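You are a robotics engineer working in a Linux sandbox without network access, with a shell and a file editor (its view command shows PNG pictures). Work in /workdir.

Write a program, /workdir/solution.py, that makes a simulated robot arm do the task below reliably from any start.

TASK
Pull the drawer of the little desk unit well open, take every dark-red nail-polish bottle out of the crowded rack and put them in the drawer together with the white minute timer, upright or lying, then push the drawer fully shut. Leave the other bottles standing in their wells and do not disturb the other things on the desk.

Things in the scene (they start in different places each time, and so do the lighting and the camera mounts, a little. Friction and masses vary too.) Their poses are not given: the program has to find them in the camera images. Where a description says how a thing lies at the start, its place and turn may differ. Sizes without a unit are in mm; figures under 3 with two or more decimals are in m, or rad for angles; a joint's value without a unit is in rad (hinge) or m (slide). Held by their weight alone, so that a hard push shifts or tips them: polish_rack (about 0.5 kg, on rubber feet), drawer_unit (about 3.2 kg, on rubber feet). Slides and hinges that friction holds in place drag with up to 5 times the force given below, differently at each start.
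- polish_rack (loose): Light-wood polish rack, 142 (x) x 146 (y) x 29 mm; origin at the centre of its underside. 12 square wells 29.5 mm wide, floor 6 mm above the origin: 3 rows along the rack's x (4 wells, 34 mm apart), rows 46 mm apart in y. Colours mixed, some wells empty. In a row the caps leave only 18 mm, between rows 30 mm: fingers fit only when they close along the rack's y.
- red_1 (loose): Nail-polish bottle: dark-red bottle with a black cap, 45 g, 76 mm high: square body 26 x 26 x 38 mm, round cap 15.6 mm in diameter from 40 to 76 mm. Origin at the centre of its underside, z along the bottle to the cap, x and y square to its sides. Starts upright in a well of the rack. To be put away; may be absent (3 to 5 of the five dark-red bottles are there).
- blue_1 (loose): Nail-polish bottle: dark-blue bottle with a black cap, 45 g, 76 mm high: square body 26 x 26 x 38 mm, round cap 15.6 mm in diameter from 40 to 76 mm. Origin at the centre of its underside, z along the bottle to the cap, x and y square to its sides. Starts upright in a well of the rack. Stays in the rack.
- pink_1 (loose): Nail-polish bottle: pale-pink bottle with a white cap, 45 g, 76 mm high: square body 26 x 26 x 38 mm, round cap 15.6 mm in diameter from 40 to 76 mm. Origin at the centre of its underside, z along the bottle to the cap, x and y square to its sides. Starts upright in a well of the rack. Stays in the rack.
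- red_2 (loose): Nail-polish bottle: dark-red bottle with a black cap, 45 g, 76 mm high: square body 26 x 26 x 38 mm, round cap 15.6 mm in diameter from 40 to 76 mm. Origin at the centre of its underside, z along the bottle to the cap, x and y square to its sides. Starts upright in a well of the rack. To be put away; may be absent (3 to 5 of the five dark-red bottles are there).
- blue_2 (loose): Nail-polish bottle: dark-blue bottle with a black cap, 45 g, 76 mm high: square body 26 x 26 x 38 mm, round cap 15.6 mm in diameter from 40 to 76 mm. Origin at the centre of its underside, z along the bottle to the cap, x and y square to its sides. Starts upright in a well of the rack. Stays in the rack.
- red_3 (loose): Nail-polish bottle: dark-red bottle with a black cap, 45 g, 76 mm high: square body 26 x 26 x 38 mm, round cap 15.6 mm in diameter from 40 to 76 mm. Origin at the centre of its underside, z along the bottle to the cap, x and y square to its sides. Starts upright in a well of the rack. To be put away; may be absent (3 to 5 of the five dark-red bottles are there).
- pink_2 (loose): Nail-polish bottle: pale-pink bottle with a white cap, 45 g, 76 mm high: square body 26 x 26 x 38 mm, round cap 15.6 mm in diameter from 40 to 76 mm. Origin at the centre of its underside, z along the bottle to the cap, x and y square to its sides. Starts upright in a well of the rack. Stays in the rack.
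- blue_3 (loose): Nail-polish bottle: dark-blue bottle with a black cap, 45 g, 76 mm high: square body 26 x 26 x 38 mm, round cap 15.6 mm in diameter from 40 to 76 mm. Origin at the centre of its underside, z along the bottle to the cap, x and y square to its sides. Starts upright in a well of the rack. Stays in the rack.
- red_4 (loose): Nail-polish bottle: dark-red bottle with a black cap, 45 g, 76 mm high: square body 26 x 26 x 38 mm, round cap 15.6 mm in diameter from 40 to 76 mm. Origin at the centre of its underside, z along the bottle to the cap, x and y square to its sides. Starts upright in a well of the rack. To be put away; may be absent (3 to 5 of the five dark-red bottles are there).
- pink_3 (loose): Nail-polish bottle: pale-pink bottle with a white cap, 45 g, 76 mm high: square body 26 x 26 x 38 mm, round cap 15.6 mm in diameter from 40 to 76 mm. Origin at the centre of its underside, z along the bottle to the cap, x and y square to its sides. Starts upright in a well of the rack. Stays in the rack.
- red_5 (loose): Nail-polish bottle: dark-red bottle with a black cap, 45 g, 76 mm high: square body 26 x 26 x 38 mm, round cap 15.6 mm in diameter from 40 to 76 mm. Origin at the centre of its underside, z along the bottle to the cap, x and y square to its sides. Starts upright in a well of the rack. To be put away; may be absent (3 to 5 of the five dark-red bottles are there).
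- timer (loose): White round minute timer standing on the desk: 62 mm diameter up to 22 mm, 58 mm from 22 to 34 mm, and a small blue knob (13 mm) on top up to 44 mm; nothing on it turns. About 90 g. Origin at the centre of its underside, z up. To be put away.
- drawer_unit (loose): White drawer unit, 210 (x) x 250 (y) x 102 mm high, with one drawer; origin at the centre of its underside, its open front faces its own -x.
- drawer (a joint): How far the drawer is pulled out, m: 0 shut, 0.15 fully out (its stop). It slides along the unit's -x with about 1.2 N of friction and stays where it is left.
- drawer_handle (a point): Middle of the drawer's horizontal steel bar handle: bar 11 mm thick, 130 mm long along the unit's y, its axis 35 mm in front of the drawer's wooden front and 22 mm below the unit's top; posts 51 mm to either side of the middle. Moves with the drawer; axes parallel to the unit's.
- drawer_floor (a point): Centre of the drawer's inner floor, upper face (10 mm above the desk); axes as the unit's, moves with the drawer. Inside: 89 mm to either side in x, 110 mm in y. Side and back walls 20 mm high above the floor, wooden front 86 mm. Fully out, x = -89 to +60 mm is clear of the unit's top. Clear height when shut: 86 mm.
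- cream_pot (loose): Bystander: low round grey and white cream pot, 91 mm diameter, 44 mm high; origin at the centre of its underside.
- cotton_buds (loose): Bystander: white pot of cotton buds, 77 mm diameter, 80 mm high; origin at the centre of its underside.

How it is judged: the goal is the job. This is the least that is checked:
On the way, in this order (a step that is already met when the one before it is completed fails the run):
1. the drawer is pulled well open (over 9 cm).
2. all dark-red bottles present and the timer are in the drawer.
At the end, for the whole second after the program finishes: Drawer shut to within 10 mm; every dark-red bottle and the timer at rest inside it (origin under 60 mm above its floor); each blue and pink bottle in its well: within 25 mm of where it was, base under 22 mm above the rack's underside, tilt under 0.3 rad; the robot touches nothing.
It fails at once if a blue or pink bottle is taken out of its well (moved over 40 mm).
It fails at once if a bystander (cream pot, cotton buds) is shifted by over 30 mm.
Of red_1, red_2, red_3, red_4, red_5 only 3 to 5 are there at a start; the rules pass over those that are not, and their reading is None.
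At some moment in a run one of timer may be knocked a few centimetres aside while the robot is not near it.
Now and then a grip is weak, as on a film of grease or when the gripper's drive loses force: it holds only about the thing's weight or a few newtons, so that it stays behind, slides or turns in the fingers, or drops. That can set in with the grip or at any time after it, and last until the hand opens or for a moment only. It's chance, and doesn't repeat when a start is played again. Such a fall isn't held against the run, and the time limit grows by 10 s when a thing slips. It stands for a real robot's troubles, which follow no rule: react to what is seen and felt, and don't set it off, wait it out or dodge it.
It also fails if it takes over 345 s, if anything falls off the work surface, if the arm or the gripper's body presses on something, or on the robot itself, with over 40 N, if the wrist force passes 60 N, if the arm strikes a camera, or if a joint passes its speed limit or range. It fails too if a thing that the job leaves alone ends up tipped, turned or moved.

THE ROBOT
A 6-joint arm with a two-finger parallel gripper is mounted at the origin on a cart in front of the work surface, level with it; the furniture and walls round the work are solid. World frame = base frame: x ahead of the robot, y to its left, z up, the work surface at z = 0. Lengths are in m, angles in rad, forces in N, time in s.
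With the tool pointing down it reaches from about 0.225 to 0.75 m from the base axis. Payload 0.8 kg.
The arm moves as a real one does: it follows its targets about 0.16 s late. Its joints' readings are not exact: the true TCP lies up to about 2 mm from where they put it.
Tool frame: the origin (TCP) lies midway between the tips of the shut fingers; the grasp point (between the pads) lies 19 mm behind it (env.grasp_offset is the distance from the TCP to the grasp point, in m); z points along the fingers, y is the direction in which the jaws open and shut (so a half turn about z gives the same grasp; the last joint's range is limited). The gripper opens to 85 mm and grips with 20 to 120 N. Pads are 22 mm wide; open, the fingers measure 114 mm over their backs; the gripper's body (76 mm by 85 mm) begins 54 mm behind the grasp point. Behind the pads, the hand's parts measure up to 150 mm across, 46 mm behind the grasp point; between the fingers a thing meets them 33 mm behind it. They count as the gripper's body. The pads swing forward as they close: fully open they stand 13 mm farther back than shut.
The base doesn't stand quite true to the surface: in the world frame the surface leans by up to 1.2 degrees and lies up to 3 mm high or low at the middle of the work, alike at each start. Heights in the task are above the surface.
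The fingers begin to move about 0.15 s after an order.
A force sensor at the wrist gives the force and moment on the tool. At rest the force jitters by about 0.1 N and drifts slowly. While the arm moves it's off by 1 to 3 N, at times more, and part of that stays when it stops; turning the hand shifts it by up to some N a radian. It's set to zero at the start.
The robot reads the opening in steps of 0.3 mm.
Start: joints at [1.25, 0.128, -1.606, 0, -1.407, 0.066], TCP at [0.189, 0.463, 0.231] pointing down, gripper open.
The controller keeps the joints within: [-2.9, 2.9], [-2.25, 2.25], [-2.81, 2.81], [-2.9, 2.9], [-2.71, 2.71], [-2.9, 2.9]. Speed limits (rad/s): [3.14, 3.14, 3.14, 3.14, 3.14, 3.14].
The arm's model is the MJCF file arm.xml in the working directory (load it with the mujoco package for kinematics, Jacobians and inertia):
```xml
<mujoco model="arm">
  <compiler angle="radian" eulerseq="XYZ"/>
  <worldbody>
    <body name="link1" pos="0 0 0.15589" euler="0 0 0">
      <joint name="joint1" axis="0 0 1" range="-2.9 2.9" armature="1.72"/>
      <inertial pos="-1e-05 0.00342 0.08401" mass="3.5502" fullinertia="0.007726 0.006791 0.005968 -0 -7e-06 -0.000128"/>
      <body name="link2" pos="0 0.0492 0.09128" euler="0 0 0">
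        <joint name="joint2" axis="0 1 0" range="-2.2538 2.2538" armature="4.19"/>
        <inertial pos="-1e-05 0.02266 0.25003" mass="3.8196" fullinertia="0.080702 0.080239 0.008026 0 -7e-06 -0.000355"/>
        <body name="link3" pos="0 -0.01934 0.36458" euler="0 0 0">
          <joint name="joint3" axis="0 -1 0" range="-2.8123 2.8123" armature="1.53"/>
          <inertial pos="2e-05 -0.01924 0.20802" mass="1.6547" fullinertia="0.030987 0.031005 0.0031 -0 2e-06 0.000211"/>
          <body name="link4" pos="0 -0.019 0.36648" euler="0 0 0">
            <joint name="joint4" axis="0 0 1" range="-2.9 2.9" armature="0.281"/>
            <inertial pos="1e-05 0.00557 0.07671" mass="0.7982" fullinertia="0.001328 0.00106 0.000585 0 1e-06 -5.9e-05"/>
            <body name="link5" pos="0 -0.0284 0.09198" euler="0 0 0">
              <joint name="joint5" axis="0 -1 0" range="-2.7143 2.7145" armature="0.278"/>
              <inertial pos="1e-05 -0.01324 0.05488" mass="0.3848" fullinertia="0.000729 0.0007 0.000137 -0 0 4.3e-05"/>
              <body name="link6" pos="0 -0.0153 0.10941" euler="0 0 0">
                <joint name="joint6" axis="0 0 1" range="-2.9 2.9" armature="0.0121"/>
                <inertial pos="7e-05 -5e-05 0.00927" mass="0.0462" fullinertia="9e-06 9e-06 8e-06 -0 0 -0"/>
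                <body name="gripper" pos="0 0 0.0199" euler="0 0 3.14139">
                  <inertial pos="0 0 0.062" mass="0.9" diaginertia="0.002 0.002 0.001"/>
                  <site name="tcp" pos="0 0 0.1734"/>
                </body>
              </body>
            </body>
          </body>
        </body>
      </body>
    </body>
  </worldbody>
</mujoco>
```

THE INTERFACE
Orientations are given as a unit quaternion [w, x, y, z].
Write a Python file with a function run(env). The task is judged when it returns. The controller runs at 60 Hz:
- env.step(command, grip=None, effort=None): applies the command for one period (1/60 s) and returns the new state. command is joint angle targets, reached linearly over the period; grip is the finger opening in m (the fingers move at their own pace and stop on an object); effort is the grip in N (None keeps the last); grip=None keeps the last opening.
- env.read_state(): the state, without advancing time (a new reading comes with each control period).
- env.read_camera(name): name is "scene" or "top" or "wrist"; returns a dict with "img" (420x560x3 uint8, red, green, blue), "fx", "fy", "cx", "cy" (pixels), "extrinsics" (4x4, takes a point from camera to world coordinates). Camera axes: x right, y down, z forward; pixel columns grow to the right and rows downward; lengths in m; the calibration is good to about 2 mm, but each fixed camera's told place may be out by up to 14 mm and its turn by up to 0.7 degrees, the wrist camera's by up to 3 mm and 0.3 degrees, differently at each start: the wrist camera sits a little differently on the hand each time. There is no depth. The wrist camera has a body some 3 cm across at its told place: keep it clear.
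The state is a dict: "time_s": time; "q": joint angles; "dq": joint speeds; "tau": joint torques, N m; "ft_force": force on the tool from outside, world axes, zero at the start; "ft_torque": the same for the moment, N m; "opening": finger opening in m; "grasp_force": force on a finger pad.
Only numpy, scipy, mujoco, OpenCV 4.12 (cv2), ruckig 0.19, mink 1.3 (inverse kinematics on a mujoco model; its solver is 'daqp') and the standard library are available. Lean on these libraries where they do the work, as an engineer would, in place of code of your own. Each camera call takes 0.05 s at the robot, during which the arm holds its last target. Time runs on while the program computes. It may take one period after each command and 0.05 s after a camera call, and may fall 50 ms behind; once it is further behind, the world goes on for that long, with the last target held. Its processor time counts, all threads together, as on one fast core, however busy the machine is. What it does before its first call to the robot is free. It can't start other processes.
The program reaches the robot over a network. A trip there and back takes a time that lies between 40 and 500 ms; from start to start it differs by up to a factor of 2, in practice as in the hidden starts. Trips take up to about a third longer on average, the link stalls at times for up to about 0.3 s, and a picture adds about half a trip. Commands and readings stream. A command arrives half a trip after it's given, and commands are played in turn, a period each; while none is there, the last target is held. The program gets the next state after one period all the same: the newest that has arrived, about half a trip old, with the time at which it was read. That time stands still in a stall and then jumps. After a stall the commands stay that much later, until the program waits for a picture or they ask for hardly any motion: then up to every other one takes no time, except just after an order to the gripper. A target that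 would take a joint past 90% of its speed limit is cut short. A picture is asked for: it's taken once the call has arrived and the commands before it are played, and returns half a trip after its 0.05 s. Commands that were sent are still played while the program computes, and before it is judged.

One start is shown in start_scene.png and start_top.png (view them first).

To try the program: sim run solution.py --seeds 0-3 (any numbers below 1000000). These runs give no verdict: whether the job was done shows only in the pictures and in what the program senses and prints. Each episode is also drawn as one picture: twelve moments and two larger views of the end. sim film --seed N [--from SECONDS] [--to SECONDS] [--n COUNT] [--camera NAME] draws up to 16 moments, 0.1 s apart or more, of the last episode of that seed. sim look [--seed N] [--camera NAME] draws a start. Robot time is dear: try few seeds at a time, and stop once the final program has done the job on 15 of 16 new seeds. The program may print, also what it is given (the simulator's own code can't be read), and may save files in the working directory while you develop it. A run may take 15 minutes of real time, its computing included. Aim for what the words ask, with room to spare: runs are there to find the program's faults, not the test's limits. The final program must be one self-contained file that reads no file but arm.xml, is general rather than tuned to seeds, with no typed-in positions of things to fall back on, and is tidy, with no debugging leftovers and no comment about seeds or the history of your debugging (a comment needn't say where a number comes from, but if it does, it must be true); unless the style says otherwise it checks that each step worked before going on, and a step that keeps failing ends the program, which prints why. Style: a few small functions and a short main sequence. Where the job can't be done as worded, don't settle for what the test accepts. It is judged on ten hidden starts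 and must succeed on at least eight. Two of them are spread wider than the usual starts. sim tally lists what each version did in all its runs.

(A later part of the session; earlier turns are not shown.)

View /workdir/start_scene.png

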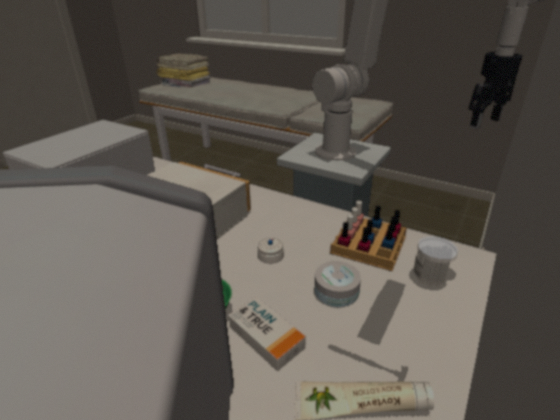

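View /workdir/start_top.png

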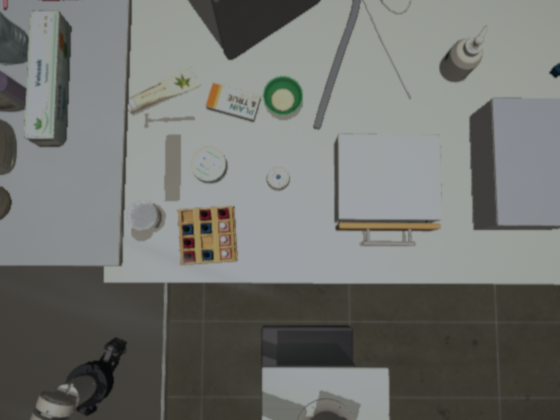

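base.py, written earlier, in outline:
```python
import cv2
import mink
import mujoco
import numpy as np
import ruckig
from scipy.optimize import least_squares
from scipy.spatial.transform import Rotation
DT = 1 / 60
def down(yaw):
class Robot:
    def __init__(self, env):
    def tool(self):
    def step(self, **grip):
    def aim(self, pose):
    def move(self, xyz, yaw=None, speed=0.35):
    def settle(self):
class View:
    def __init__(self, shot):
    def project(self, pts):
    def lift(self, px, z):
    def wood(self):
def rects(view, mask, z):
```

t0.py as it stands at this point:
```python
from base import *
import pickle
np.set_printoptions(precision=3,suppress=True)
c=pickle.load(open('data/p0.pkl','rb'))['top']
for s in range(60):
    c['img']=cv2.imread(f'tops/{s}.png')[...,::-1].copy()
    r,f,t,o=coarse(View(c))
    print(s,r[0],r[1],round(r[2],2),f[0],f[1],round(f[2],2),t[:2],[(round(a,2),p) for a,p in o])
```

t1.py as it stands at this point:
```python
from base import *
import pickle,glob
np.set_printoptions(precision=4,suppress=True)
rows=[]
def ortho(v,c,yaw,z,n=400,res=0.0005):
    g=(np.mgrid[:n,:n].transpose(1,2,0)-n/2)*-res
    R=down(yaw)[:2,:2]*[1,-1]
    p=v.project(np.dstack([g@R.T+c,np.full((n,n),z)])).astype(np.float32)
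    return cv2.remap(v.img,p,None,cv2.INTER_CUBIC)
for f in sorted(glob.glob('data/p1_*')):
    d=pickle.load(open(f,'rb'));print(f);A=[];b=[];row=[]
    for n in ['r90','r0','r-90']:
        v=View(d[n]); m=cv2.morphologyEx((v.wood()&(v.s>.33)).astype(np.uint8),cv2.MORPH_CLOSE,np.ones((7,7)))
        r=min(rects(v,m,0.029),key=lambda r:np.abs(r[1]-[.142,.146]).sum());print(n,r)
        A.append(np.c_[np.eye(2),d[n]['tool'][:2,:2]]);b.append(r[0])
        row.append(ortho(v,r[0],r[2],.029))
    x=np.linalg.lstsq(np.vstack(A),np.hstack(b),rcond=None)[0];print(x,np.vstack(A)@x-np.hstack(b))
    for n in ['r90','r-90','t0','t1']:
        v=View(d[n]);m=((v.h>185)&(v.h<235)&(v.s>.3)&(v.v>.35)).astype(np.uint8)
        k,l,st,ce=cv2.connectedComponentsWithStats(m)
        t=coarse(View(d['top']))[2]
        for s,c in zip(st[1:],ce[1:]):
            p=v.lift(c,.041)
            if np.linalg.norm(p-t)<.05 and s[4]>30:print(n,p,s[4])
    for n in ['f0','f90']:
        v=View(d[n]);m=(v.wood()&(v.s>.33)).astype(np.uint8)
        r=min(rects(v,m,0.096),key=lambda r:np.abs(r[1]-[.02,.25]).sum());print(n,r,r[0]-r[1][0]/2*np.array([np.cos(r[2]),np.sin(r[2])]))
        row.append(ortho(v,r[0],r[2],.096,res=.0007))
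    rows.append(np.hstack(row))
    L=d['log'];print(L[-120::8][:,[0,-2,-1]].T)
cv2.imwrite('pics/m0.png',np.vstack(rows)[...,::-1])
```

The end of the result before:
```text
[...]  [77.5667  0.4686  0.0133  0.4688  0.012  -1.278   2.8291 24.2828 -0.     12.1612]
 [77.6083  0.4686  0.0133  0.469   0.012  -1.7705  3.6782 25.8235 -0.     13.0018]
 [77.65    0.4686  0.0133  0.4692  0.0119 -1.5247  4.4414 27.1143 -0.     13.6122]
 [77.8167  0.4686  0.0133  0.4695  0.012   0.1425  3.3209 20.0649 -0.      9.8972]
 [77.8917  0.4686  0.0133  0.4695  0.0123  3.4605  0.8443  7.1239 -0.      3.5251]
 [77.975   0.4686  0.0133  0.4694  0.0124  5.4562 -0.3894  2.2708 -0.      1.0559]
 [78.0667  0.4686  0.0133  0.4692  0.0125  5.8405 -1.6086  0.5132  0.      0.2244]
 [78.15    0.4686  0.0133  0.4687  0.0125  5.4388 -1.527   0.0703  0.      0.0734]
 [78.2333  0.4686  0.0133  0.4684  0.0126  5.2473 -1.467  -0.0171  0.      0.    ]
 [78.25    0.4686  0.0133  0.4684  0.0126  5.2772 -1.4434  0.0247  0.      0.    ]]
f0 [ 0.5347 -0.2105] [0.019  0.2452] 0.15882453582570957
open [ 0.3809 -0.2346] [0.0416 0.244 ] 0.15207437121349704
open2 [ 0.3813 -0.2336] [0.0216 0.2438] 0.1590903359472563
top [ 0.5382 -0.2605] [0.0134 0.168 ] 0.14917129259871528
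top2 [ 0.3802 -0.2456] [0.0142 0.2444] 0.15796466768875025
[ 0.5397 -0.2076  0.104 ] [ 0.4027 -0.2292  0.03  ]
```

```bash
cd /workdir; cat > t2.py <<'E'
from base import *
import pickle,time,glob
c=pickle.load(open('data/p0.pkl','rb'))['top'];out=[]
for s in range(60):
    im=cv2.imread(f'tops/{s}.png');c['img']=im[...,::-1].copy();v=View(c)
    t=time.time()
    g=cv2.GaussianBlur(v.rgb.mean(2),(0,0),0.8)
    gr=cv2.Sobel(g,-1,1,0)+1j*cv2.Sobel(g,-1,0,1)
    e=gr**2/(np.abs(gr)**2+0.05**2)
    yy,xx=np.mgrid[-24:25,-24:25];z=xx+1j*yy;best=None
    sc=[]
    for R in (15.5,17,18.5):
        w=np.exp(-((abs(z)-R)/1.0)**2);w/=w.sum();k=w*np.exp(2j*np.angle(z))
        sc.append(cv2.filter2D(e.real,-1,k.real)+cv2.filter2D(e.imag,-1,k.imag))
    sc=np.max(sc,0);o=[]
    for i in range(6):
        _,mx,_,p=cv2.minMaxLoc(sc);cv2.circle(sc,p,22,-1,-1);o.append(round(mx,2))
        if mx>.4:cv2.circle(im,p,19,(0,0,255),1);cv2.putText(im,'%d'%(mx*100),p,0,.4,(255,0,0))
    im[(v.h>315)&(v.h<358)&(v.s>.3)&(v.v<.75)&(v.v>.15)]=(0,255,0)
    out.append(im[75:285,120:340])
print(time.time()-t)
cv2.imwrite('pics/m0.png',np.vstack([np.hstack(out[k*9:k*9+9]) for k in range(6)]))
np.set_printoptions(precision=2,suppress=True,linewidth=200)
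for f in sorted(glob.glob('data/p1_*')):
    v=View(pickle.load(open(f,'rb'))['r0']);px=v.rgb[20:240,160:380].reshape(-1,3)
    _,l,ce=cv2.kmeans(px,14,None,(3,30,1e-3),2,cv2.KMEANS_PP_CENTERS);h=cv2.cvtColor(ce[None],cv2.COLOR_RGB2HSV)[0];print(h[np.argsort(h[:,0])].T)
E
python3 t2.py
```

View /workdir/pics/m0.png

```text
0.10979390144348145
[[  3.04  23.38  26.57  27.3   29.54  30.21  33.97  36.98  37.22  45.45  60.09 207.25 207.38 352.52]
 [  0.4    0.16   0.38   0.43   0.38   0.43   0.15   0.45   0.13   0.41   0.01   0.39   0.15   0.58]
 [  0.44   0.28   0.52   0.93   0.63   0.78   0.92   0.99   0.72   1.     1.     0.51   0.35   0.67]]
[[  9.53  28.4   30.08  30.1   31.65  31.74  33.04  33.8   53.97 211.22 215.21 344.76 350.77 354.63]
 [  0.2    0.37   0.35   0.35   0.4    0.41   0.02   0.42   0.01   0.47   0.29   0.6    0.43   0.06]
 [  0.91   0.69   0.49   0.55   0.81   0.89   0.6    0.98   1.01   0.53   0.33   0.6    0.39   0.23]]
[[  3.75   6.39  25.87  31.26  32.56  33.74  35.54  36.35 168.53 209.73 218.78 285.77 340.83 341.31]
 [  0.     0.28   0.34   0.01   0.38   0.41   0.42   0.43   0.01   0.57   0.24   0.01   0.69   0.59]
 [  0.72   0.76   0.41   0.86   0.49   0.63   0.89   0.77   1.01   0.43   0.17   0.53   0.49   0.32]]
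```

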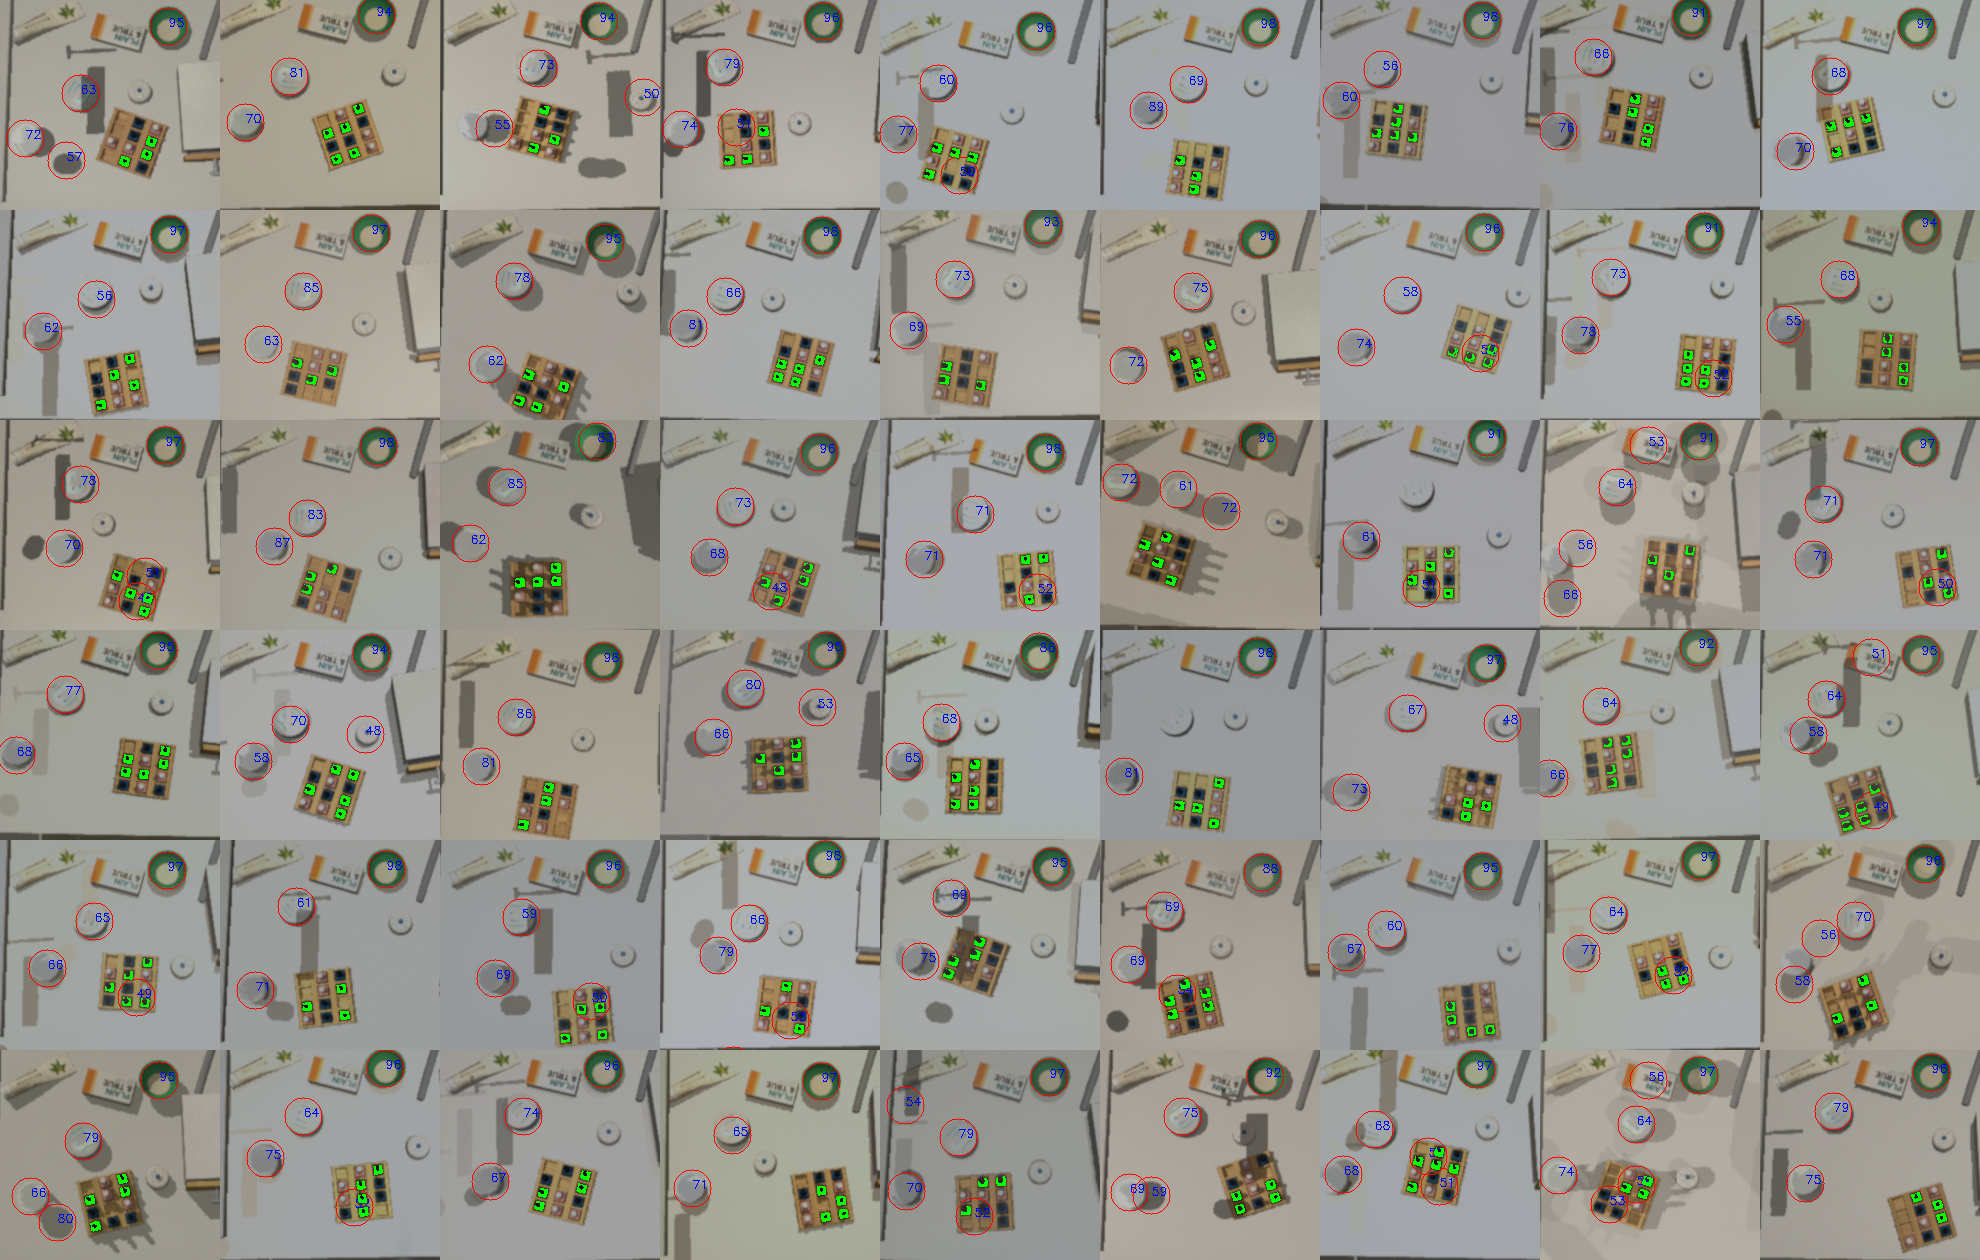

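```bash
cd /workdir; cat > solution.py <<'E'
"""Put the dark-red nail-polish bottles and the timer in the desk unit's drawer and shut it.

The top camera tells roughly where things are; the wrist camera measures them for the hand.
The hand always points down, so its pose is (x, y, z, yaw); the jaws close across the yaw.
"""
from dataclasses import dataclass, field

import cv2
import mink
import mujoco
import numpy as np
import ruckig
from scipy.ndimage import maximum_filter
from scipy.spatial.distance import cdist
from scipy.spatial.transform import Rotation

DT = 1 / 60
UP = np.array([0.0, 0.0, 1.0])
TRIES = 4

# The robot
TRAVEL_Z = 0.17                      # a carried bottle clears the unit, the wrist clears the shelf
PARK = (0.24, 0.30, TRAVEL_Z)        # the arm hides none of the desk from the top camera
REACH = 0.795                        # from the base axis, with the hand low
STRETCH = 0.812                      # from shoulder to wrist, just short of a straight elbow
WRIST_LIFT = 0.056                   # wrist above shoulder when the TCP is at z = 0
IN_VIEW = (0.035, -0.02, 0.0)        # seen by the wrist camera clear of the fingers, from the TCP
FINGER = 0.0145                      # thickness
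EFFORT = 25.0

# The things
RACK_SIZE, RACK_TOP = np.array([0.142, 0.146]), 0.029
WELLS = np.array([(0.034 * i, 0.046 * j, 0.006) for j in (-1, 0, 1) for i in (1.5, 0.5, -0.5, -1.5)])
BODY, BODY_TOP, CAP, BOTTLE_TOP = 0.026, 0.038, 0.0156, 0.076
CAP_HOLD = 0.049                     # fingertips above the base of a bottle held by its cap
TIMER, TIMER_TOP, KNOB_Z = 0.062, 0.044, 0.041
FRONT_WIDTH, FRONT_TOP, FRONT_THICK = 0.246, 0.096, 0.014
UNIT_TOP, FLOOR_Z = 0.102, 0.010
HANDLE, BAR = np.array([-0.035, 0.0, 0.080]), 0.011
PULL = 0.142                         # short of the stop, which would drag the unit along

# Places in the open drawer, from the middle of its front's outer face. Upright bottles stand
# along the two edges of the opening; what is held low needs the middle, where the hand fits.
EDGE_SLOTS = np.array([(x, y) for y in (0.072, 0.032, -0.008, -0.048) for x in (0.126, 0.044)])
MIDDLE_SLOTS = np.array([(0.085, y) for y in np.linspace(-0.05, 0.05, 11)])


class Failure(Exception):
    """A step could not be done."""


# ---------------------------------------------------------------- geometry

class Frame:
    """An upright frame in the world."""

    def __init__(self, origin, yaw):
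        self.origin, self.yaw = np.array([origin[0], origin[1], 0.0]), yaw
        self.axes = Rotation.from_euler("z", yaw).as_matrix()

    def world(self, points):
        return np.asarray(points) @ self.axes.T + self.origin

    def local(self, points):
        return (np.asarray(points) - self.origin) @ self.axes


def at_height(point, z):
    return np.array([point[0], point[1], z])


def apart(a, b):
    """Horizontal distance."""
    return np.linalg.norm(np.asarray(a)[..., :2] - np.asarray(b)[..., :2], axis=-1)


def bearing(vector):
    return np.arctan2(vector[1], vector[0])


def patch(centre, size):
    """Points filling a level rectangle."""
    x, y = np.meshgrid(*(np.linspace(-s / 2, s / 2, int(s / 0.008) + 2) for s in size))
    return np.c_[x.ravel(), y.ravel(), np.zeros(x.size)] + centre


def ring(centre, diameter):
    """Points on a level circle."""
    a = np.linspace(0, 2 * np.pi, 24, endpoint=False)
    return np.c_[np.cos(a), np.sin(a), 0 * a] * diameter / 2 + centre


# ---------------------------------------------------------------- pictures

class View:
    """A calibrated picture, its colours taken relative to the white desk."""

    def __init__(self, shot, shift):
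        self.K = np.array([[shot["fx"], 0, shot["cx"]], [0, shot["fy"], shot["cy"]], [0, 0, 1]])
        self.axes, self.eye = shot["extrinsics"][:3, :3], shot["extrinsics"][:3, 3] + shift
        some = shot["img"][::4, ::4].reshape(-1, 3).astype(np.float32)
        white = np.median(some[some.sum(1) >= np.median(some.sum(1))], axis=0)
        self.rgb = shot["img"].astype(np.float32) / white
        self.hue, self.sat, self.val = cv2.split(cv2.cvtColor(self.rgb, cv2.COLOR_RGB2HSV))
        self.red = (self.hue > 315) & (self.hue < 358) & (self.sat > 0.33) & (self.val > 0.2)
        self.blue = (self.hue > 185) & (self.hue < 235) & (self.sat > 0.25) & (self.val > 0.3)
        self.black = (self.val < 0.38) & (self.sat * self.val < 0.1)

    def project(self, points):
        p = (points - self.eye) @ self.axes @ self.K.T
        return p[..., :2] / p[..., 2:]

    def ray(self, pixels):
        return np.insert(np.asarray(pixels, float), 2, 1, axis=-1) @ np.linalg.inv(self.K).T @ self.axes.T

    def lift(self, pixels, z):
        """The points at height z that these pixels show."""
        ray = self.ray(pixels)
        return self.eye + ray * (z - self.eye[2]) / ray[..., 2:]

    def share(self, mask, points):
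        """The share of these points that falls on the mask."""
        col, row = np.moveaxis(np.rint(self.project(points)).astype(int), -1, 0)
        return mask[row.clip(0, mask.shape[0] - 1), col.clip(0, mask.shape[1] - 1)].mean(-1)

    def blobs(self, mask, min_area):
        """Pixel centres of the mask's blobs that cover min_area square metres of desk."""
        mask = cv2.morphologyEx(mask.astype(np.uint8), cv2.MORPH_CLOSE, np.ones((3, 3)))
        _, _, stats, centres = cv2.connectedComponentsWithStats(mask)
        return centres[1:][stats[1:, cv2.CC_STAT_AREA] * (self.eye[2] / self.K[0, 0]) ** 2 > min_area]


def find_wood(view, name, size, slack, z):
    """Frame and measured size of the wooden rectangle of this size at height z."""
    woody = (view.hue > 15) & (view.hue < 65)
    for sat, val in ((0.26, 0.42), (0.26, 0.55), (0.32, 0.3), (0.2, 0.5), (0.38, 0.25), (0.16, 0.6)):
        mask = (woody & (view.sat > sat) & (view.val > val)).astype(np.uint8)
        mask = cv2.morphologyEx(cv2.medianBlur(mask, 3), cv2.MORPH_CLOSE, np.ones((9, 9)))
        for outline in cv2.findContours(mask, cv2.RETR_EXTERNAL, cv2.CHAIN_APPROX_SIMPLE)[0]:
            centre, sides, angle = cv2.minAreaRect(view.lift(outline[:, 0], z)[:, :2].astype(np.float32))
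            if angle > 45:
                sides, angle = sides[::-1], angle - 90
            if (np.abs(np.subtract(sides, size)) < slack).all():
                return Frame(centre, np.radians(angle)), sides
    raise Failure(f"cannot see the {name}")


def find_knob(view, near, radius):
    """Pixel of the timer's knob, a blue spot on a white dial, within radius of near; or None."""
    scale = view.K[0, 0] / (view.eye[2] - near[2])
    n = int(0.024 * scale) + 1
    r = np.hypot(*np.mgrid[-n:n + 1, -n:n + 1]) / scale
    spot, dial = (m / m.sum() for m in (r < 0.005, (r > 0.011) & (r < 0.022)))
    score = (cv2.filter2D(view.rgb[..., 2] - view.rgb[..., 0], -1, spot - dial)
             - cv2.filter2D(view.sat + np.maximum(0, 0.5 - view.val), -1, dial))
    peaks = np.argwhere((score == maximum_filter(score, 2 * n)) & (score > 0.13))[:, ::-1]
    peaks = peaks[apart(view.lift(peaks, near[2]), near) < radius]
    if not len(peaks):
        return None
    peak = peaks[score[peaks[:, 1], peaks[:, 0]].argmax()]
    blue = np.vstack([peak, np.argwhere(view.blue)[:, ::-1]])
    return blue[apart(blue, peak) < 0.011 * scale].mean(0)


def find_round(view, diameters, z):
    """Centres of round outlines at height z, the clearest first."""
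    grey = cv2.GaussianBlur(view.rgb.mean(2), (0, 0), 0.8)
    slope = cv2.Sobel(grey, -1, 1, 0) + 1j * cv2.Sobel(grey, -1, 0, 1)
    edge = slope ** 2 / (np.abs(slope) ** 2 + 0.05 ** 2)     # squared: light-dark equals dark-light
    radii = np.array(diameters) / 2 * view.K[0, 0] / (view.eye[2] - z)
    span = np.arange(-int(radii.max()) - 4, int(radii.max()) + 5)
    offset = span + 1j * span[:, None]
    score = np.zeros_like(grey)
    for radius in radii:
        rim = np.exp(-(np.abs(offset) - radius) ** 2)
        rim = rim / rim.sum() * np.exp(2j * np.angle(offset))
        score = np.maximum(score, cv2.filter2D(edge.real, -1, rim.real) + cv2.filter2D(edge.imag, -1, rim.imag))
    peaks = (score == maximum_filter(score, len(span) * 2 // 3)) & (score > 0.42)
    return view.lift(np.argwhere(peaks)[np.argsort(-score[peaks]), ::-1], z)


def triangulate(views, pixels):
    """The point nearest to the pixels' rays."""
    rays = [view.ray(pixel) for view, pixel in zip(views, pixels)]
    across = [np.eye(3) - np.outer(ray, ray) / (ray @ ray) for ray in rays]
    return np.linalg.solve(sum(across), sum(a @ view.eye for a, view in zip(across, views)))


# ---------------------------------------------------------------- the robot

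class Robot:
    def __init__(self, env):
        model = mujoco.MjModel.from_xml_path("arm.xml")
        self.target, self.measured = mink.Configuration(model), mink.Configuration(model)
        self.task = mink.FrameTask("tcp", "site", position_cost=1.0, orientation_cost=0.3)
        self.env, self.state = env, env.read_state()
        self.target.update(self.state["q"])
        self.pose = self.measured_pose()
        self.wrist_shift, self.top_shift = np.zeros(3), np.zeros(3)     # camera corrections

    def measured_pose(self):
        self.measured.update(self.state["q"])
        tool = self.measured.get_transform_frame_to_world("tcp", "site").as_matrix()
        return np.r_[tool[:3, 3], bearing(tool[:, 0])]

    def step(self, **order):
        self.state = self.env.step(self.target.q, **order)

    def aim(self, pose):
        """Command this pose for one period."""
        self.pose = np.array(pose)
        down = mink.SO3.from_rpy_radians(np.pi, 0, pose[3])
        self.task.set_target(mink.SE3.from_rotation_and_translation(down, self.pose[:3]))
        for _ in range(2):
            self.target.integrate_inplace(mink.solve_ik(self.target, [self.task], DT, "daqp", damping=1e-6), DT)
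        self.step()

    def move(self, goal, yaw=None, speed=0.35, accel=1.0):
        """Move in a straight line; lower and slower where the arm is nearly stretched."""
        out = np.hypot(goal[0], goal[1])
        if out > REACH:
            raise Failure(f"{np.round(goal, 3)} is out of reach")
        if max(out, np.hypot(*self.pose[:2])) > 0.74:
            speed = min(speed, 0.18)
        z = min(goal[2], np.sqrt(STRETCH ** 2 - out ** 2) - WRIST_LIFT)
        plan, path = ruckig.InputParameter(4), ruckig.Trajectory(4)
        plan.current_position = self.pose
        plan.target_position = [goal[0], goal[1], z, self.pose[3] if yaw is None else yaw]
        plan.max_velocity = [speed] * 3 + [1.4]
        plan.max_acceleration = [accel] * 3 + [4.0]
        plan.max_jerk = [6.0] * 3 + [25.0]
        plan.synchronization = ruckig.Synchronization.Phase
        ruckig.Ruckig(4).calculate(plan, path)
        for t in np.arange(DT, path.duration + DT, DT):
            self.aim(np.round(path.at_time(t)[0], 7))

    def settle(self):
        """Wait until the readings show the arm at rest on its target."""
        calm = 0
        for _ in range(120):
            self.step()
            there = np.abs(self.state["q"] - self.target.q).max() < 0.006
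            calm = calm + 1 if there and np.abs(self.state["dq"]).max() < 0.015 else 0
            if calm == 5:
                return

    def feel_down(self, z, soft_below):
        """Lower the hand to z or until it meets something; return the height reached.

        The target leads the reading by a few millimetres at most, which bounds the force
        however late the readings are.
        """
        self.settle()
        free = self.state["ft_force"][2]
        for _ in range(20 * 60):
            height = self.measured_pose()[2]
            if self.state["ft_force"][2] - free > 3.0 or height < z + 0.0005:
                break
            lead = 0.0015 if height < soft_below else 0.0035
            self.aim(self.pose - [0, 0, np.clip(self.pose[2] - max(z, height - lead), 0, 0.01 * DT), 0])
        self.move(at_height(self.pose, height))
        return height

    def grip(self, width):
        """Move the fingers to this width, or onto a thing."""
        closing = width < self.state["opening"]
        self.step(grip=width, effort=EFFORT)
        for _ in range(120):
            self.step()
            if abs(self.state["opening"] - width) < 0.001 or (closing and self.state["grasp_force"] > 0.8 * EFFORT):
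                return

    def holding(self):
        return self.state["opening"] > CAP / 2

    def look_at(self, point, yaw, z=TRAVEL_Z):
        hand = Frame(point, yaw)
        self.move(at_height(hand.world(np.negative(IN_VIEW)), z), yaw)
        self.settle()
        return View(self.env.read_camera("wrist"), hand.axes @ self.wrist_shift)

    def look_around(self, point):
        """Wrist views of a point from its two sides."""
        hand = Frame(point, bearing(point))
        return [self.look_at(hand.world((0, y, 0)), hand.yaw) for y in (0.05, -0.05)]

    def look_from_top(self):
        self.move(PARK, 0.0)
        self.settle()
        return View(self.env.read_camera("top"), self.top_shift)


# ---------------------------------------------------------------- the desk

@dataclass
class Desk:
    """What is known of the things on the desk."""
    rack: Frame
    reds: list                  # wells that held dark-red bottles at the start
    keepers: list               # wells of the bottles that stay
    unit: Frame                 # middle of the outer face of the drawer's front, when shut
    drawer: Frame               # the same, where it is now
    knob: np.ndarray            # where the timer's knob was last seen
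    pots: list
    stowed: list = field(default_factory=list)      # outlines of the things in the drawer

    def opening(self):
        return -self.unit.local(self.drawer.origin)[0]

    def in_drawer(self, points):
        x, y, z = self.drawer.local(points).T
        return bool(np.all((x > FRONT_THICK) & (x < FRONT_THICK + 0.178) & (np.abs(y) < 0.11) & (z < FRONT_TOP)))

    def obstacles(self):
        """Points on the tops of the things that the hand must not touch."""
        parts = [self.rack.world(patch(RACK_TOP * UP, RACK_SIZE)),
                 self.unit.world(patch((0.11, 0, UNIT_TOP), (0.196, 0.25))),
                 self.drawer.world(patch((0.1, 0, 0.03), (0.18, 0.23))),
                 self.drawer.world(patch((FRONT_THICK / 2, 0, FRONT_TOP), (FRONT_THICK, FRONT_WIDTH))),
                 self.drawer.world(patch(HANDLE, (BAR, 0.13)))]
        for base in self.rack.world(WELLS[self.keepers]):
            parts += [ring(base + BODY_TOP * UP, BODY), ring(base + BOTTLE_TOP * UP, CAP)]
        return np.vstack(parts + [ring(at_height(pot, 0.08), 0.091) for pot in self.pots] + self.stowed)


def well_fill(view, rack):
    """For each well, how much of it is covered by something that is not wood."""
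    covered = (view.hue < 18) | (view.hue > 65) | (view.sat < 0.15)
    return view.share(covered, np.array([ring(base + BODY_TOP * UP, 0.02) for base in rack.world(WELLS)]))


def red_wells(view, rack, wells):
    """Those of the wells in which a red bottle with a black cap stands."""
    bases = rack.world(WELLS)
    return [i for i in wells
            if view.share(view.red, ring(bases[i] + BODY_TOP * UP, 0.021)) > 0.25
            and view.share(view.val < 0.5, ring(bases[i] + BOTTLE_TOP * UP, CAP / 2)) > 0.7]


def measure_rack(robot, guess, turn):
    """Look at the rack with the hand turned from its axis; return the view and the rack's frame."""
    view = robot.look_at(guess.origin, guess.yaw + turn, z=0.18)
    rack, _ = find_wood(view, "rack", RACK_SIZE, 0.007, RACK_TOP)
    crosswise = Frame(rack.origin, rack.yaw - np.copysign(np.pi / 2, rack.yaw))
    return view, max(rack, crosswise, key=lambda frame: well_fill(view, frame).sum())


def measure_drawer(robot, guess):
    """The drawer's frame, and the gap behind its front (gaps over 3 cm read as 3 cm).

    Seen from behind, the wood reaches from the front's outer edge to the edge of the unit's top.
    """
    view = robot.look_at(guess.world((0.07, 0, 0)), guess.yaw, z=0.23)
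    wood, (depth, _) = find_wood(view, "drawer's front", (0.028, FRONT_WIDTH), (0.021, 0.012), FRONT_TOP)
    drawer = Frame(wood.world((-depth / 2, 0, 0)), wood.yaw)
    edge = view.lift(view.project(drawer.world((depth, 0, FRONT_TOP))), UNIT_TOP)
    return drawer, drawer.local(edge)[0] - FRONT_THICK


def survey(robot):
    """Find everything, and correct both cameras on the rack."""
    top = robot.look_from_top()
    rough, _ = find_wood(top, "rack", RACK_SIZE, 0.014, RACK_TOP)
    front, _ = find_wood(top, "drawer's front", (0.024, FRONT_WIDTH), 0.018, FRONT_TOP)
    pixel = find_knob(top, KNOB_Z * UP, REACH + 0.03)
    if pixel is None:
        raise Failure("cannot see the timer")

    # Two looks half a turn apart carry opposite errors of the wrist camera's mount.
    _, left = measure_rack(robot, rough, np.pi / 2)
    _, right = measure_rack(robot, Frame(left.origin, rough.yaw), -np.pi / 2)
    centre = (left.origin + right.origin) / 2
    robot.wrist_shift = Frame(right.origin, robot.pose[3]).local(centre)
    robot.top_shift = centre - rough.origin
    top.eye = top.eye + robot.top_shift

    view, rack = measure_rack(robot, Frame(centre, right.yaw), 0.0)
    reds = red_wells(view, rack, range(len(WELLS)))
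    keepers = [i for i in np.flatnonzero(well_fill(view, rack) > 0.6) if i not in reds]
    knob = top.lift(pixel, KNOB_Z)
    pots = [p for p in find_round(top, (0.076, 0.083, 0.09), 0.06)
            if apart(p, knob) > 0.06 and apart(p, rack.origin) > 0.1]
    drawer, gap = measure_drawer(robot, Frame(front.world((-FRONT_THICK / 2, 0, 0)) + robot.top_shift, front.yaw))
    return Desk(rack, reds, keepers, Frame(drawer.world((gap, 0, 0)), drawer.yaw), drawer, knob, pots)


# ---------------------------------------------------------------- the drawer

def slide_drawer(robot, desk, distance):
    """Slide the drawer inwards (outwards if negative) and measure it again; return its gap.

    The fingers cage the bar with a little play, so that they cannot lift or twist the unit.
    """
    play, drawer = 0.002, desk.drawer
    tips = HANDLE - 0.014 * UP
    robot.step(grip=0.027)
    robot.move(at_height(drawer.world(tips), 0.14), drawer.yaw + np.pi / 2)
    robot.move(drawer.world(tips), speed=0.1)
    robot.grip(BAR + 2 * play)
    robot.move(drawer.world(tips + (distance + np.copysign(play, distance), 0, 0)), speed=0.07, accel=0.08)
    robot.settle()
    robot.move(drawer.world(tips + (distance, 0, 0)))
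    robot.grip(0.024)
    robot.move(at_height(robot.pose, 0.14))
    desk.drawer, gap = measure_drawer(robot, Frame(drawer.world((distance, 0, 0)), drawer.yaw))
    return gap


def open_drawer(robot, desk):
    for _ in range(TRIES):
        slide_drawer(robot, desk, desk.opening() - PULL)
        if desk.opening() > PULL - 0.007:
            return
    raise Failure(f"the drawer opens only {desk.opening():.3f} m")


def shut_drawer(robot, desk):
    gap = desk.opening()
    for _ in range(TRIES):
        gap = slide_drawer(robot, desk, gap + 0.001)
        if gap < 0.003:
            return
    raise Failure(f"the drawer stays {gap:.3f} m open")


# ---------------------------------------------------------------- pick and place

@dataclass
class Grasp:
    tips: np.ndarray            # where the TCP goes
    yaw: float
    width: float                # of the thing between the pads
    spare: float                # how much wider the fingers come down
    below: float                # how far the thing reaches below the TCP
    outline: np.ndarray         # of the thing's top, from the point under the TCP, in the hand's axes
    doubt: float = 0.0          # the last stretch of the way down, on which the fingers feel their way


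def cap_grasp(base, yaw, doubt):
    return Grasp(base + CAP_HOLD * UP, yaw, CAP, 0.014, CAP_HOLD, patch(BOTTLE_TOP * UP, (BODY, BODY)), doubt)


def clearance(grasp, obstacles):
    """Sideways room between the hand and the obstacles; negative if they overlap."""
    points = Frame(grasp.tips, grasp.yaw).local(obstacles)
    jaws = (grasp.width + grasp.spare) / 2 + FINGER
    room = 0.025
    for half_size, rise in (((0.012, jaws), 0.0), ((0.02, min(jaws + 0.025, 0.075)), 0.038),
                            ((0.02, 0.075), 0.058), ((0.04, 0.045), 0.07)):
        beside = points[points[:, 2] > grasp.tips[2] + rise, :2]
        room = (np.abs(beside) - half_size).max(1).min(initial=room)
    return room


def roomiest(grasps, desk):
    """The grasp with the most room round the hand; the first among equals."""
    obstacles = desk.obstacles()
    grasp = max(grasps, key=lambda g: clearance(g, obstacles))
    if clearance(grasp, obstacles) < -0.003:
        raise Failure(f"no room for the fingers at {np.round(grasp.tips, 3)}")
    return grasp


def turns(yaw):
    """All different turns of the jaws, the nearest to yaw first."""
    return yaw + np.radians(sorted(range(-80, 91, 10), key=abs))


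def free_slot(desk, grasp):
    """Where in the drawer the grasped thing has room."""
    slots = EDGE_SLOTS if grasp.below > 0.04 else MIDDLE_SLOTS
    slots = desk.drawer.world(np.insert(slots, 2, FLOOR_Z, axis=1))
    fingers = patch(np.zeros(3), (0.022, grasp.width + 0.01 + 2 * FINGER))
    needed = grasp.outline if grasp.below > 0.04 else np.vstack([grasp.outline, fingers])

    def room(slot):
        area = Frame(slot, desk.drawer.yaw).world(needed)
        return min([0.01] + [cdist(area[:, :2], other[:, :2]).min() for other in desk.stowed])

    return max(slots, key=room)


def pick(robot, grasp):
    """Grasp a thing and lift it over the others; tell whether it is in the hand."""
    opening = grasp.width + grasp.spare
    robot.step(grip=opening)
    robot.move(at_height(grasp.tips, max(TRAVEL_Z, grasp.tips[2] + 0.045)), grasp.yaw)
    robot.move(grasp.tips + grasp.doubt * UP, speed=0.12, accel=0.4)
    if grasp.doubt:
        grasp.below += robot.feel_down(grasp.tips[2], 0.0) - grasp.tips[2]
    robot.settle()
    if robot.pose[2] < grasp.tips[2] + 0.01:
        robot.grip(0.0)
    firm = robot.holding() and robot.state["grasp_force"] > EFFORT / 2
    if not firm:
        robot.grip(opening)
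    robot.move(at_height(robot.pose, max(UNIT_TOP + 0.022 + grasp.below, grasp.tips[2] + 0.03)), speed=0.15, accel=0.5)
    robot.settle()
    return firm and robot.holding()


def place(robot, desk, grasp):
    """Set the held thing down in the drawer; return where, or None if it was lost on the way."""
    slot = free_slot(desk, grasp)
    rest = FLOOR_Z + grasp.below
    robot.move(at_height(slot, robot.pose[2]), desk.drawer.yaw, speed=0.25)
    robot.settle()
    if not robot.holding():
        return None
    robot.move(at_height(slot, rest + 0.022), speed=0.15)      # it may have slid down in the fingers
    robot.feel_down(max(rest - 0.008, FLOOR_Z), soft_below=rest + 0.009)
    held = robot.holding()
    robot.grip(robot.state["opening"] + 0.01)
    if not held:
        return None
    desk.stowed.append(Frame(slot, desk.drawer.yaw).world(grasp.outline + FLOOR_Z * UP))
    return slot


def transfer(robot, desk, grasp, name):
    """Take a thing to the drawer; return where it was set down, or None."""
    slot = place(robot, desk, grasp) if pick(robot, grasp) else None
    if slot is None:
        print(f"{robot.state['time_s']:.0f} s: lost hold of the {name}")
    robot.move(at_height(robot.pose, max(TRAVEL_Z, robot.pose[2])))
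    return slot


# ---------------------------------------------------------------- the timer

def measure_knob(robot, guess):
    """The timer's knob, if the wrist camera sees it near the guess."""
    views = robot.look_around(guess)
    pixels = [find_knob(view, guess, 0.1) for view in views]
    return None if any(pixel is None for pixel in pixels) else triangulate(views, pixels)


def locate_timer(robot, desk):
    knob = measure_knob(robot, desk.knob)
    if knob is None:
        top = robot.look_from_top()
        pixel = find_knob(top, KNOB_Z * UP, REACH + 0.03)
        knob = None if pixel is None else measure_knob(robot, top.lift(pixel, KNOB_Z))
    if knob is None:
        raise Failure("cannot find the timer")
    return knob


def stow_timer(robot, desk):
    outline = np.vstack([ring(TIMER_TOP * UP, TIMER * k / 4) for k in range(1, 5)])
    for _ in range(TRIES + 1):
        desk.knob, desk.stowed = locate_timer(robot, desk), []
        base = at_height(desk.knob, max(desk.knob[2] - KNOB_Z, 0.0))
        if desk.in_drawer(desk.knob):
            desk.stowed.append(base + outline)
            return
        grasps = [Grasp(base + 0.006 * UP, yaw, TIMER, spare, 0.006, outline, doubt=0.03)
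                  for spare in (0.02, 0.012) for yaw in turns(desk.drawer.yaw)]
        slot = transfer(robot, desk, roomiest(grasps, desk), "timer")
        if slot is not None:
            desk.knob = slot + KNOB_Z * UP
    raise Failure("cannot get the timer into the drawer")


# ---------------------------------------------------------------- the bottles

def measure_bottle(robot, guess):
    """Centre of the body and direction of the cap of a red bottle in any position; or None."""
    views = robot.look_around(guess)
    blobs = [view.blobs(view.red, 2e-4) for view in views]
    if not all(len(b) for b in blobs):
        return None
    centre = triangulate(views, [b[apart(v.lift(b, guess[2]), guess).argmin()] for v, b in zip(views, blobs)])
    tilt, turn = np.radians(np.mgrid[0:121:10, 0:360:3]).reshape(2, -1)
    poses = Rotation.from_euler("yz", np.c_[tilt, turn]).as_matrix()
    cap = np.vstack([ring(z * UP, CAP)[::3] for z in np.linspace(0.026, 0.055, 6)])
    fit = sum(view.share(view.black, centre + cap @ poses.transpose(0, 2, 1)) for view in views)
    axis = poses[fit >= fit.max() - 0.03, :, 2].mean(0)
    return centre, axis / np.linalg.norm(axis)


def loose_grasps(desk, centre, axis):
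    """Ways to take a bottle that is out of its well."""
    if axis[2] > 0.85:
        base = centre + 0.04 * axis - (0.04 + BODY_TOP / 2) * UP
        return [cap_grasp(base, yaw, 0.033) for yaw in turns(desk.rack.yaw)]
    yaw = np.arctan(np.tan(bearing(axis)))
    grasps = []
    for along, width in ((0.005, BODY), (-0.005, BODY), (0.015, BODY), (0.034, CAP)):
        hold = centre + along * axis
        middle = Frame(hold, yaw).local(centre + 0.019 * axis)
        outline = patch(at_height(middle, BODY), (BOTTLE_TOP, BODY))
        tips = at_height(hold, max(hold[2] - 0.01, 0.003))
        grasps += [Grasp(tips, yaw, width, spare, 0.003, outline, 0.033) for spare in (0.024, 0.012)]
    return grasps


def next_loose(robot, desk):
    """A grasp for a red bottle that is not properly in the drawer, or None."""
    top = robot.look_from_top()
    for guess in top.lift(top.blobs(top.red, 1.5e-4), 0.035):
        if np.hypot(*guess[:2]) > REACH or any(apart(o, guess).min() < 0.006 for o in desk.stowed):
            continue
        found = measure_bottle(robot, guess)
        if found is None:
            continue
        centre, axis = found
        spine = centre + np.outer(np.linspace(-0.01, 0.04, 6), axis)
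        if not desk.in_drawer(spine) or centre[2] > 0.055:
            return roomiest(loose_grasps(desk, centre, axis), desk)
        desk.stowed.append(np.vstack([ring(point, BODY) for point in spine]))
    return None


def stow_bottles(robot, desk):
    """Empty the red bottles' wells, then gather any that fell."""
    doubt = 0.0
    for _ in range(len(desk.reds) + 2 * TRIES):
        wells = red_wells(robot.look_at(desk.rack.origin, desk.rack.yaw), desk.rack, desk.reds)
        if wells:
            grasp = cap_grasp(desk.rack.world(WELLS[wells[0]]), desk.rack.yaw, doubt)
        else:
            grasp = next_loose(robot, desk)
        if grasp is None:
            return
        if transfer(robot, desk, grasp, "bottle") is None:
            doubt = 0.033
    raise Failure("cannot get all red bottles into the drawer")


def run(env):
    cv2.setNumThreads(1)
    robot = Robot(env)
    try:
        desk = survey(robot)
        open_drawer(robot, desk)
        stow_timer(robot, desk)
        stow_bottles(robot, desk)
        shut_drawer(robot, desk)
        print(f"Drawer shut on the timer and {len(desk.stowed) - 1} of {len(desk.reds)} red bottles.")
    except Failure as why:
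        print(f"Gave up: {why}")
E
cat > hooks.py <<'E'

# ======== dev hooks
import pickle as _pk
_S={'shots':[],'log':[]}
def _fmt(x):
    if isinstance(x,Frame): return f'F({x.origin[0]:.4f},{x.origin[1]:.4f},{x.yaw:.3f})'
    if isinstance(x,Grasp): return f'G({np.round(x.tips,4)},{x.yaw:.2f},w{x.width},s{x.spare})'
    if isinstance(x,Desk): return f'reds{x.reds} keep{[int(k) for k in x.keepers]} knob{np.round(x.knob,3)} rack{_fmt(x.rack)}'
    if isinstance(x,(tuple,list)): return '('+','.join(_fmt(i) for i in x)+')'
    if isinstance(x,(float,np.ndarray)): return str(np.round(x,4))
    return str(x)
def _wrap(n):
    f=globals()[n]
    def g(*a,**k):
        i=len(_S['log']);r=f(*a,**k);s=_S['r'].state;L=np.array(_S['log'][i:])
        pk=np.abs(L[:,5:8]-L[0,5:8]).max(0).round(0) if len(L) else ''
        print(f"{s['time_s']:.1f} {n} {_fmt(r)} o={s['opening']*1e3:.1f} F{pk}");return r
    globals()[n]=g
for _n in ['survey','measure_drawer','slide_drawer','locate_timer','roomiest','pick','place','measure_bottle']: _wrap(_n)
_init=Robot.__init__
def _i(self,env): _init(self,env);_S['r']=self
Robot.__init__=_i
class _Env:
    def __init__(s,e): s.e=e
    def read_state(s): return s.e.read_state()
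    def step(s,*a,**k):
        st=s.e.step(*a,**k);_S['log'].append(np.r_[st['time_s'],_S['r'].pose,st['ft_force'],st['opening'],st['grasp_force']]);return st
    def read_camera(s,n):
        c=s.e.read_camera(n);r=_S['r'];_S['shots'].append(dict(c,name=n,t=r.state['time_s'],shift=r.top_shift if n=='top' else Frame(r.pose,r.pose[3]).axes@r.wrist_shift));return c
_run=run
def run(env):
    try: _run(_Env(env))
    finally:
        r=_S.pop('r');print('shifts',r.wrist_shift.round(4),r.top_shift.round(3))
        _pk.dump(_S,open('data/run_%s.pkl'%_TAG,'wb'))
E
cat > dev.sh <<'E'
#!/bin/bash
# dev.sh seed [extra hook file]
(cat solution.py; echo "_TAG='$1'"; cat $2 hooks.py) > dev_$1.py; sim run dev_$1.py --seeds $1; rm dev_$1.py
E
cat > sheet.py <<'E'
import pickle,sys,cv2,numpy as np
S=pickle.load(open(f'data/run_{sys.argv[1]}.pkl','rb'))['shots']
if len(sys.argv)>2:S=[s for s in S if float(sys.argv[2])<=s['t']<=float(sys.argv[3])]
a=[cv2.putText(cv2.resize(s['img'][...,::-1].copy(),(400,300),interpolation=cv2.INTER_AREA),'%.1f'%s['t'],(4,16),0,.6,(0,255,255),2) for s in S]
while len(a)%5:a.append(a[0]*0)
cv2.imwrite(f'pics/s{sys.argv[1]}.png',np.vstack([np.hstack(a[i:i+5]) for i in range(0,len(a),5)]))
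E
chmod +x dev.sh
cat > t3.py <<'E'
from solution import *
import pickle,glob,os
c=pickle.load(open('data/p0.pkl','rb'))['top']
for f in sorted(glob.glob('tops/*.png')):
    c['img']=cv2.imread(f)[...,::-1].copy();v=View(c,0)
    try:
        find_wood(v,'rack',RACK_SIZE,.014,RACK_TOP);find_wood(v,'front',(0.024, FRONT_WIDTH), 0.018, FRONT_TOP);k=v.lift(find_knob(v,KNOB_Z*UP,REACH+.03),KNOB_Z)
        assert .5<k[0]<.78 and 0<k[1]<.3,k
    except Exception as e:print(f,e)
for f in sorted(glob.glob('data/p1_*')):
    d=pickle.load(open(f,'rb'))
    for n in ['r90','r0','r-90']:
        v=View(d[n],0);r,s=find_wood(v,'rack',RACK_SIZE,.007,RACK_TOP);print(np.round(s,4),red_wells(v,r,range(12)),well_fill(v,r).round(1),well_fill(v,Frame(r.origin,r.yaw+1.57)).sum().round(1))
    print(find_wood(View(d['f0'],0),'f',(0.028, FRONT_WIDTH), (0.021, 0.012), FRONT_TOP)[1])
E
python3 t3.py
```

```text
[0.1415 0.1441] [2, 3, 7, 11] [1.  1.  1.  1.  0.  0.8 0.7 1.  0.  1.  0.8 1. ] 4.4
[0.1415 0.144 ] [2, 3, 7, 11] [1.  1.  0.8 1.  0.  1.  0.9 0.9 0.  0.8 1.  1. ] 4.2
[0.1415 0.1449] [2, 3, 7, 11] [1.  1.  1.  1.  0.  0.9 1.  0.8 0.  0.8 1.  1. ] 4.2
(0.015286266803741455, 0.24735604226589203)
[0.14   0.1429] [0, 1, 5, 9] [1. 1. 1. 1. 1. 1. 1. 1. 0. 1. 1. 0.] 4.6
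[0.1394 0.1426] [0, 1, 5, 9] [1. 1. 1. 1. 1. 1. 1. 1. 0. 1. 1. 0.] 4.7
[0.1401 0.1429] [0, 1, 5, 9] [1. 1. 1. 1. 1. 1. 1. 1. 0. 1. 1. 0.] 5.2
(0.019657207652926445, 0.2455110251903534)
[0.1404 0.144 ] [3, 4, 6, 9] [1. 1. 1. 1. 1. 1. 1. 1. 0. 1. 1. 0.] 4.8
[0.1403 0.1437] [3, 4, 6, 9] [1. 1. 1. 1. 1. 1. 1. 1. 0. 1. 1. 0.] 4.7
[0.1406 0.1438] [3, 4, 6, 9] [1. 1. 1. 1. 1. 1. 1. 1. 0. 1. 1. 0.] 5.2
(0.022830959409475327, 0.2467314451932907)
```

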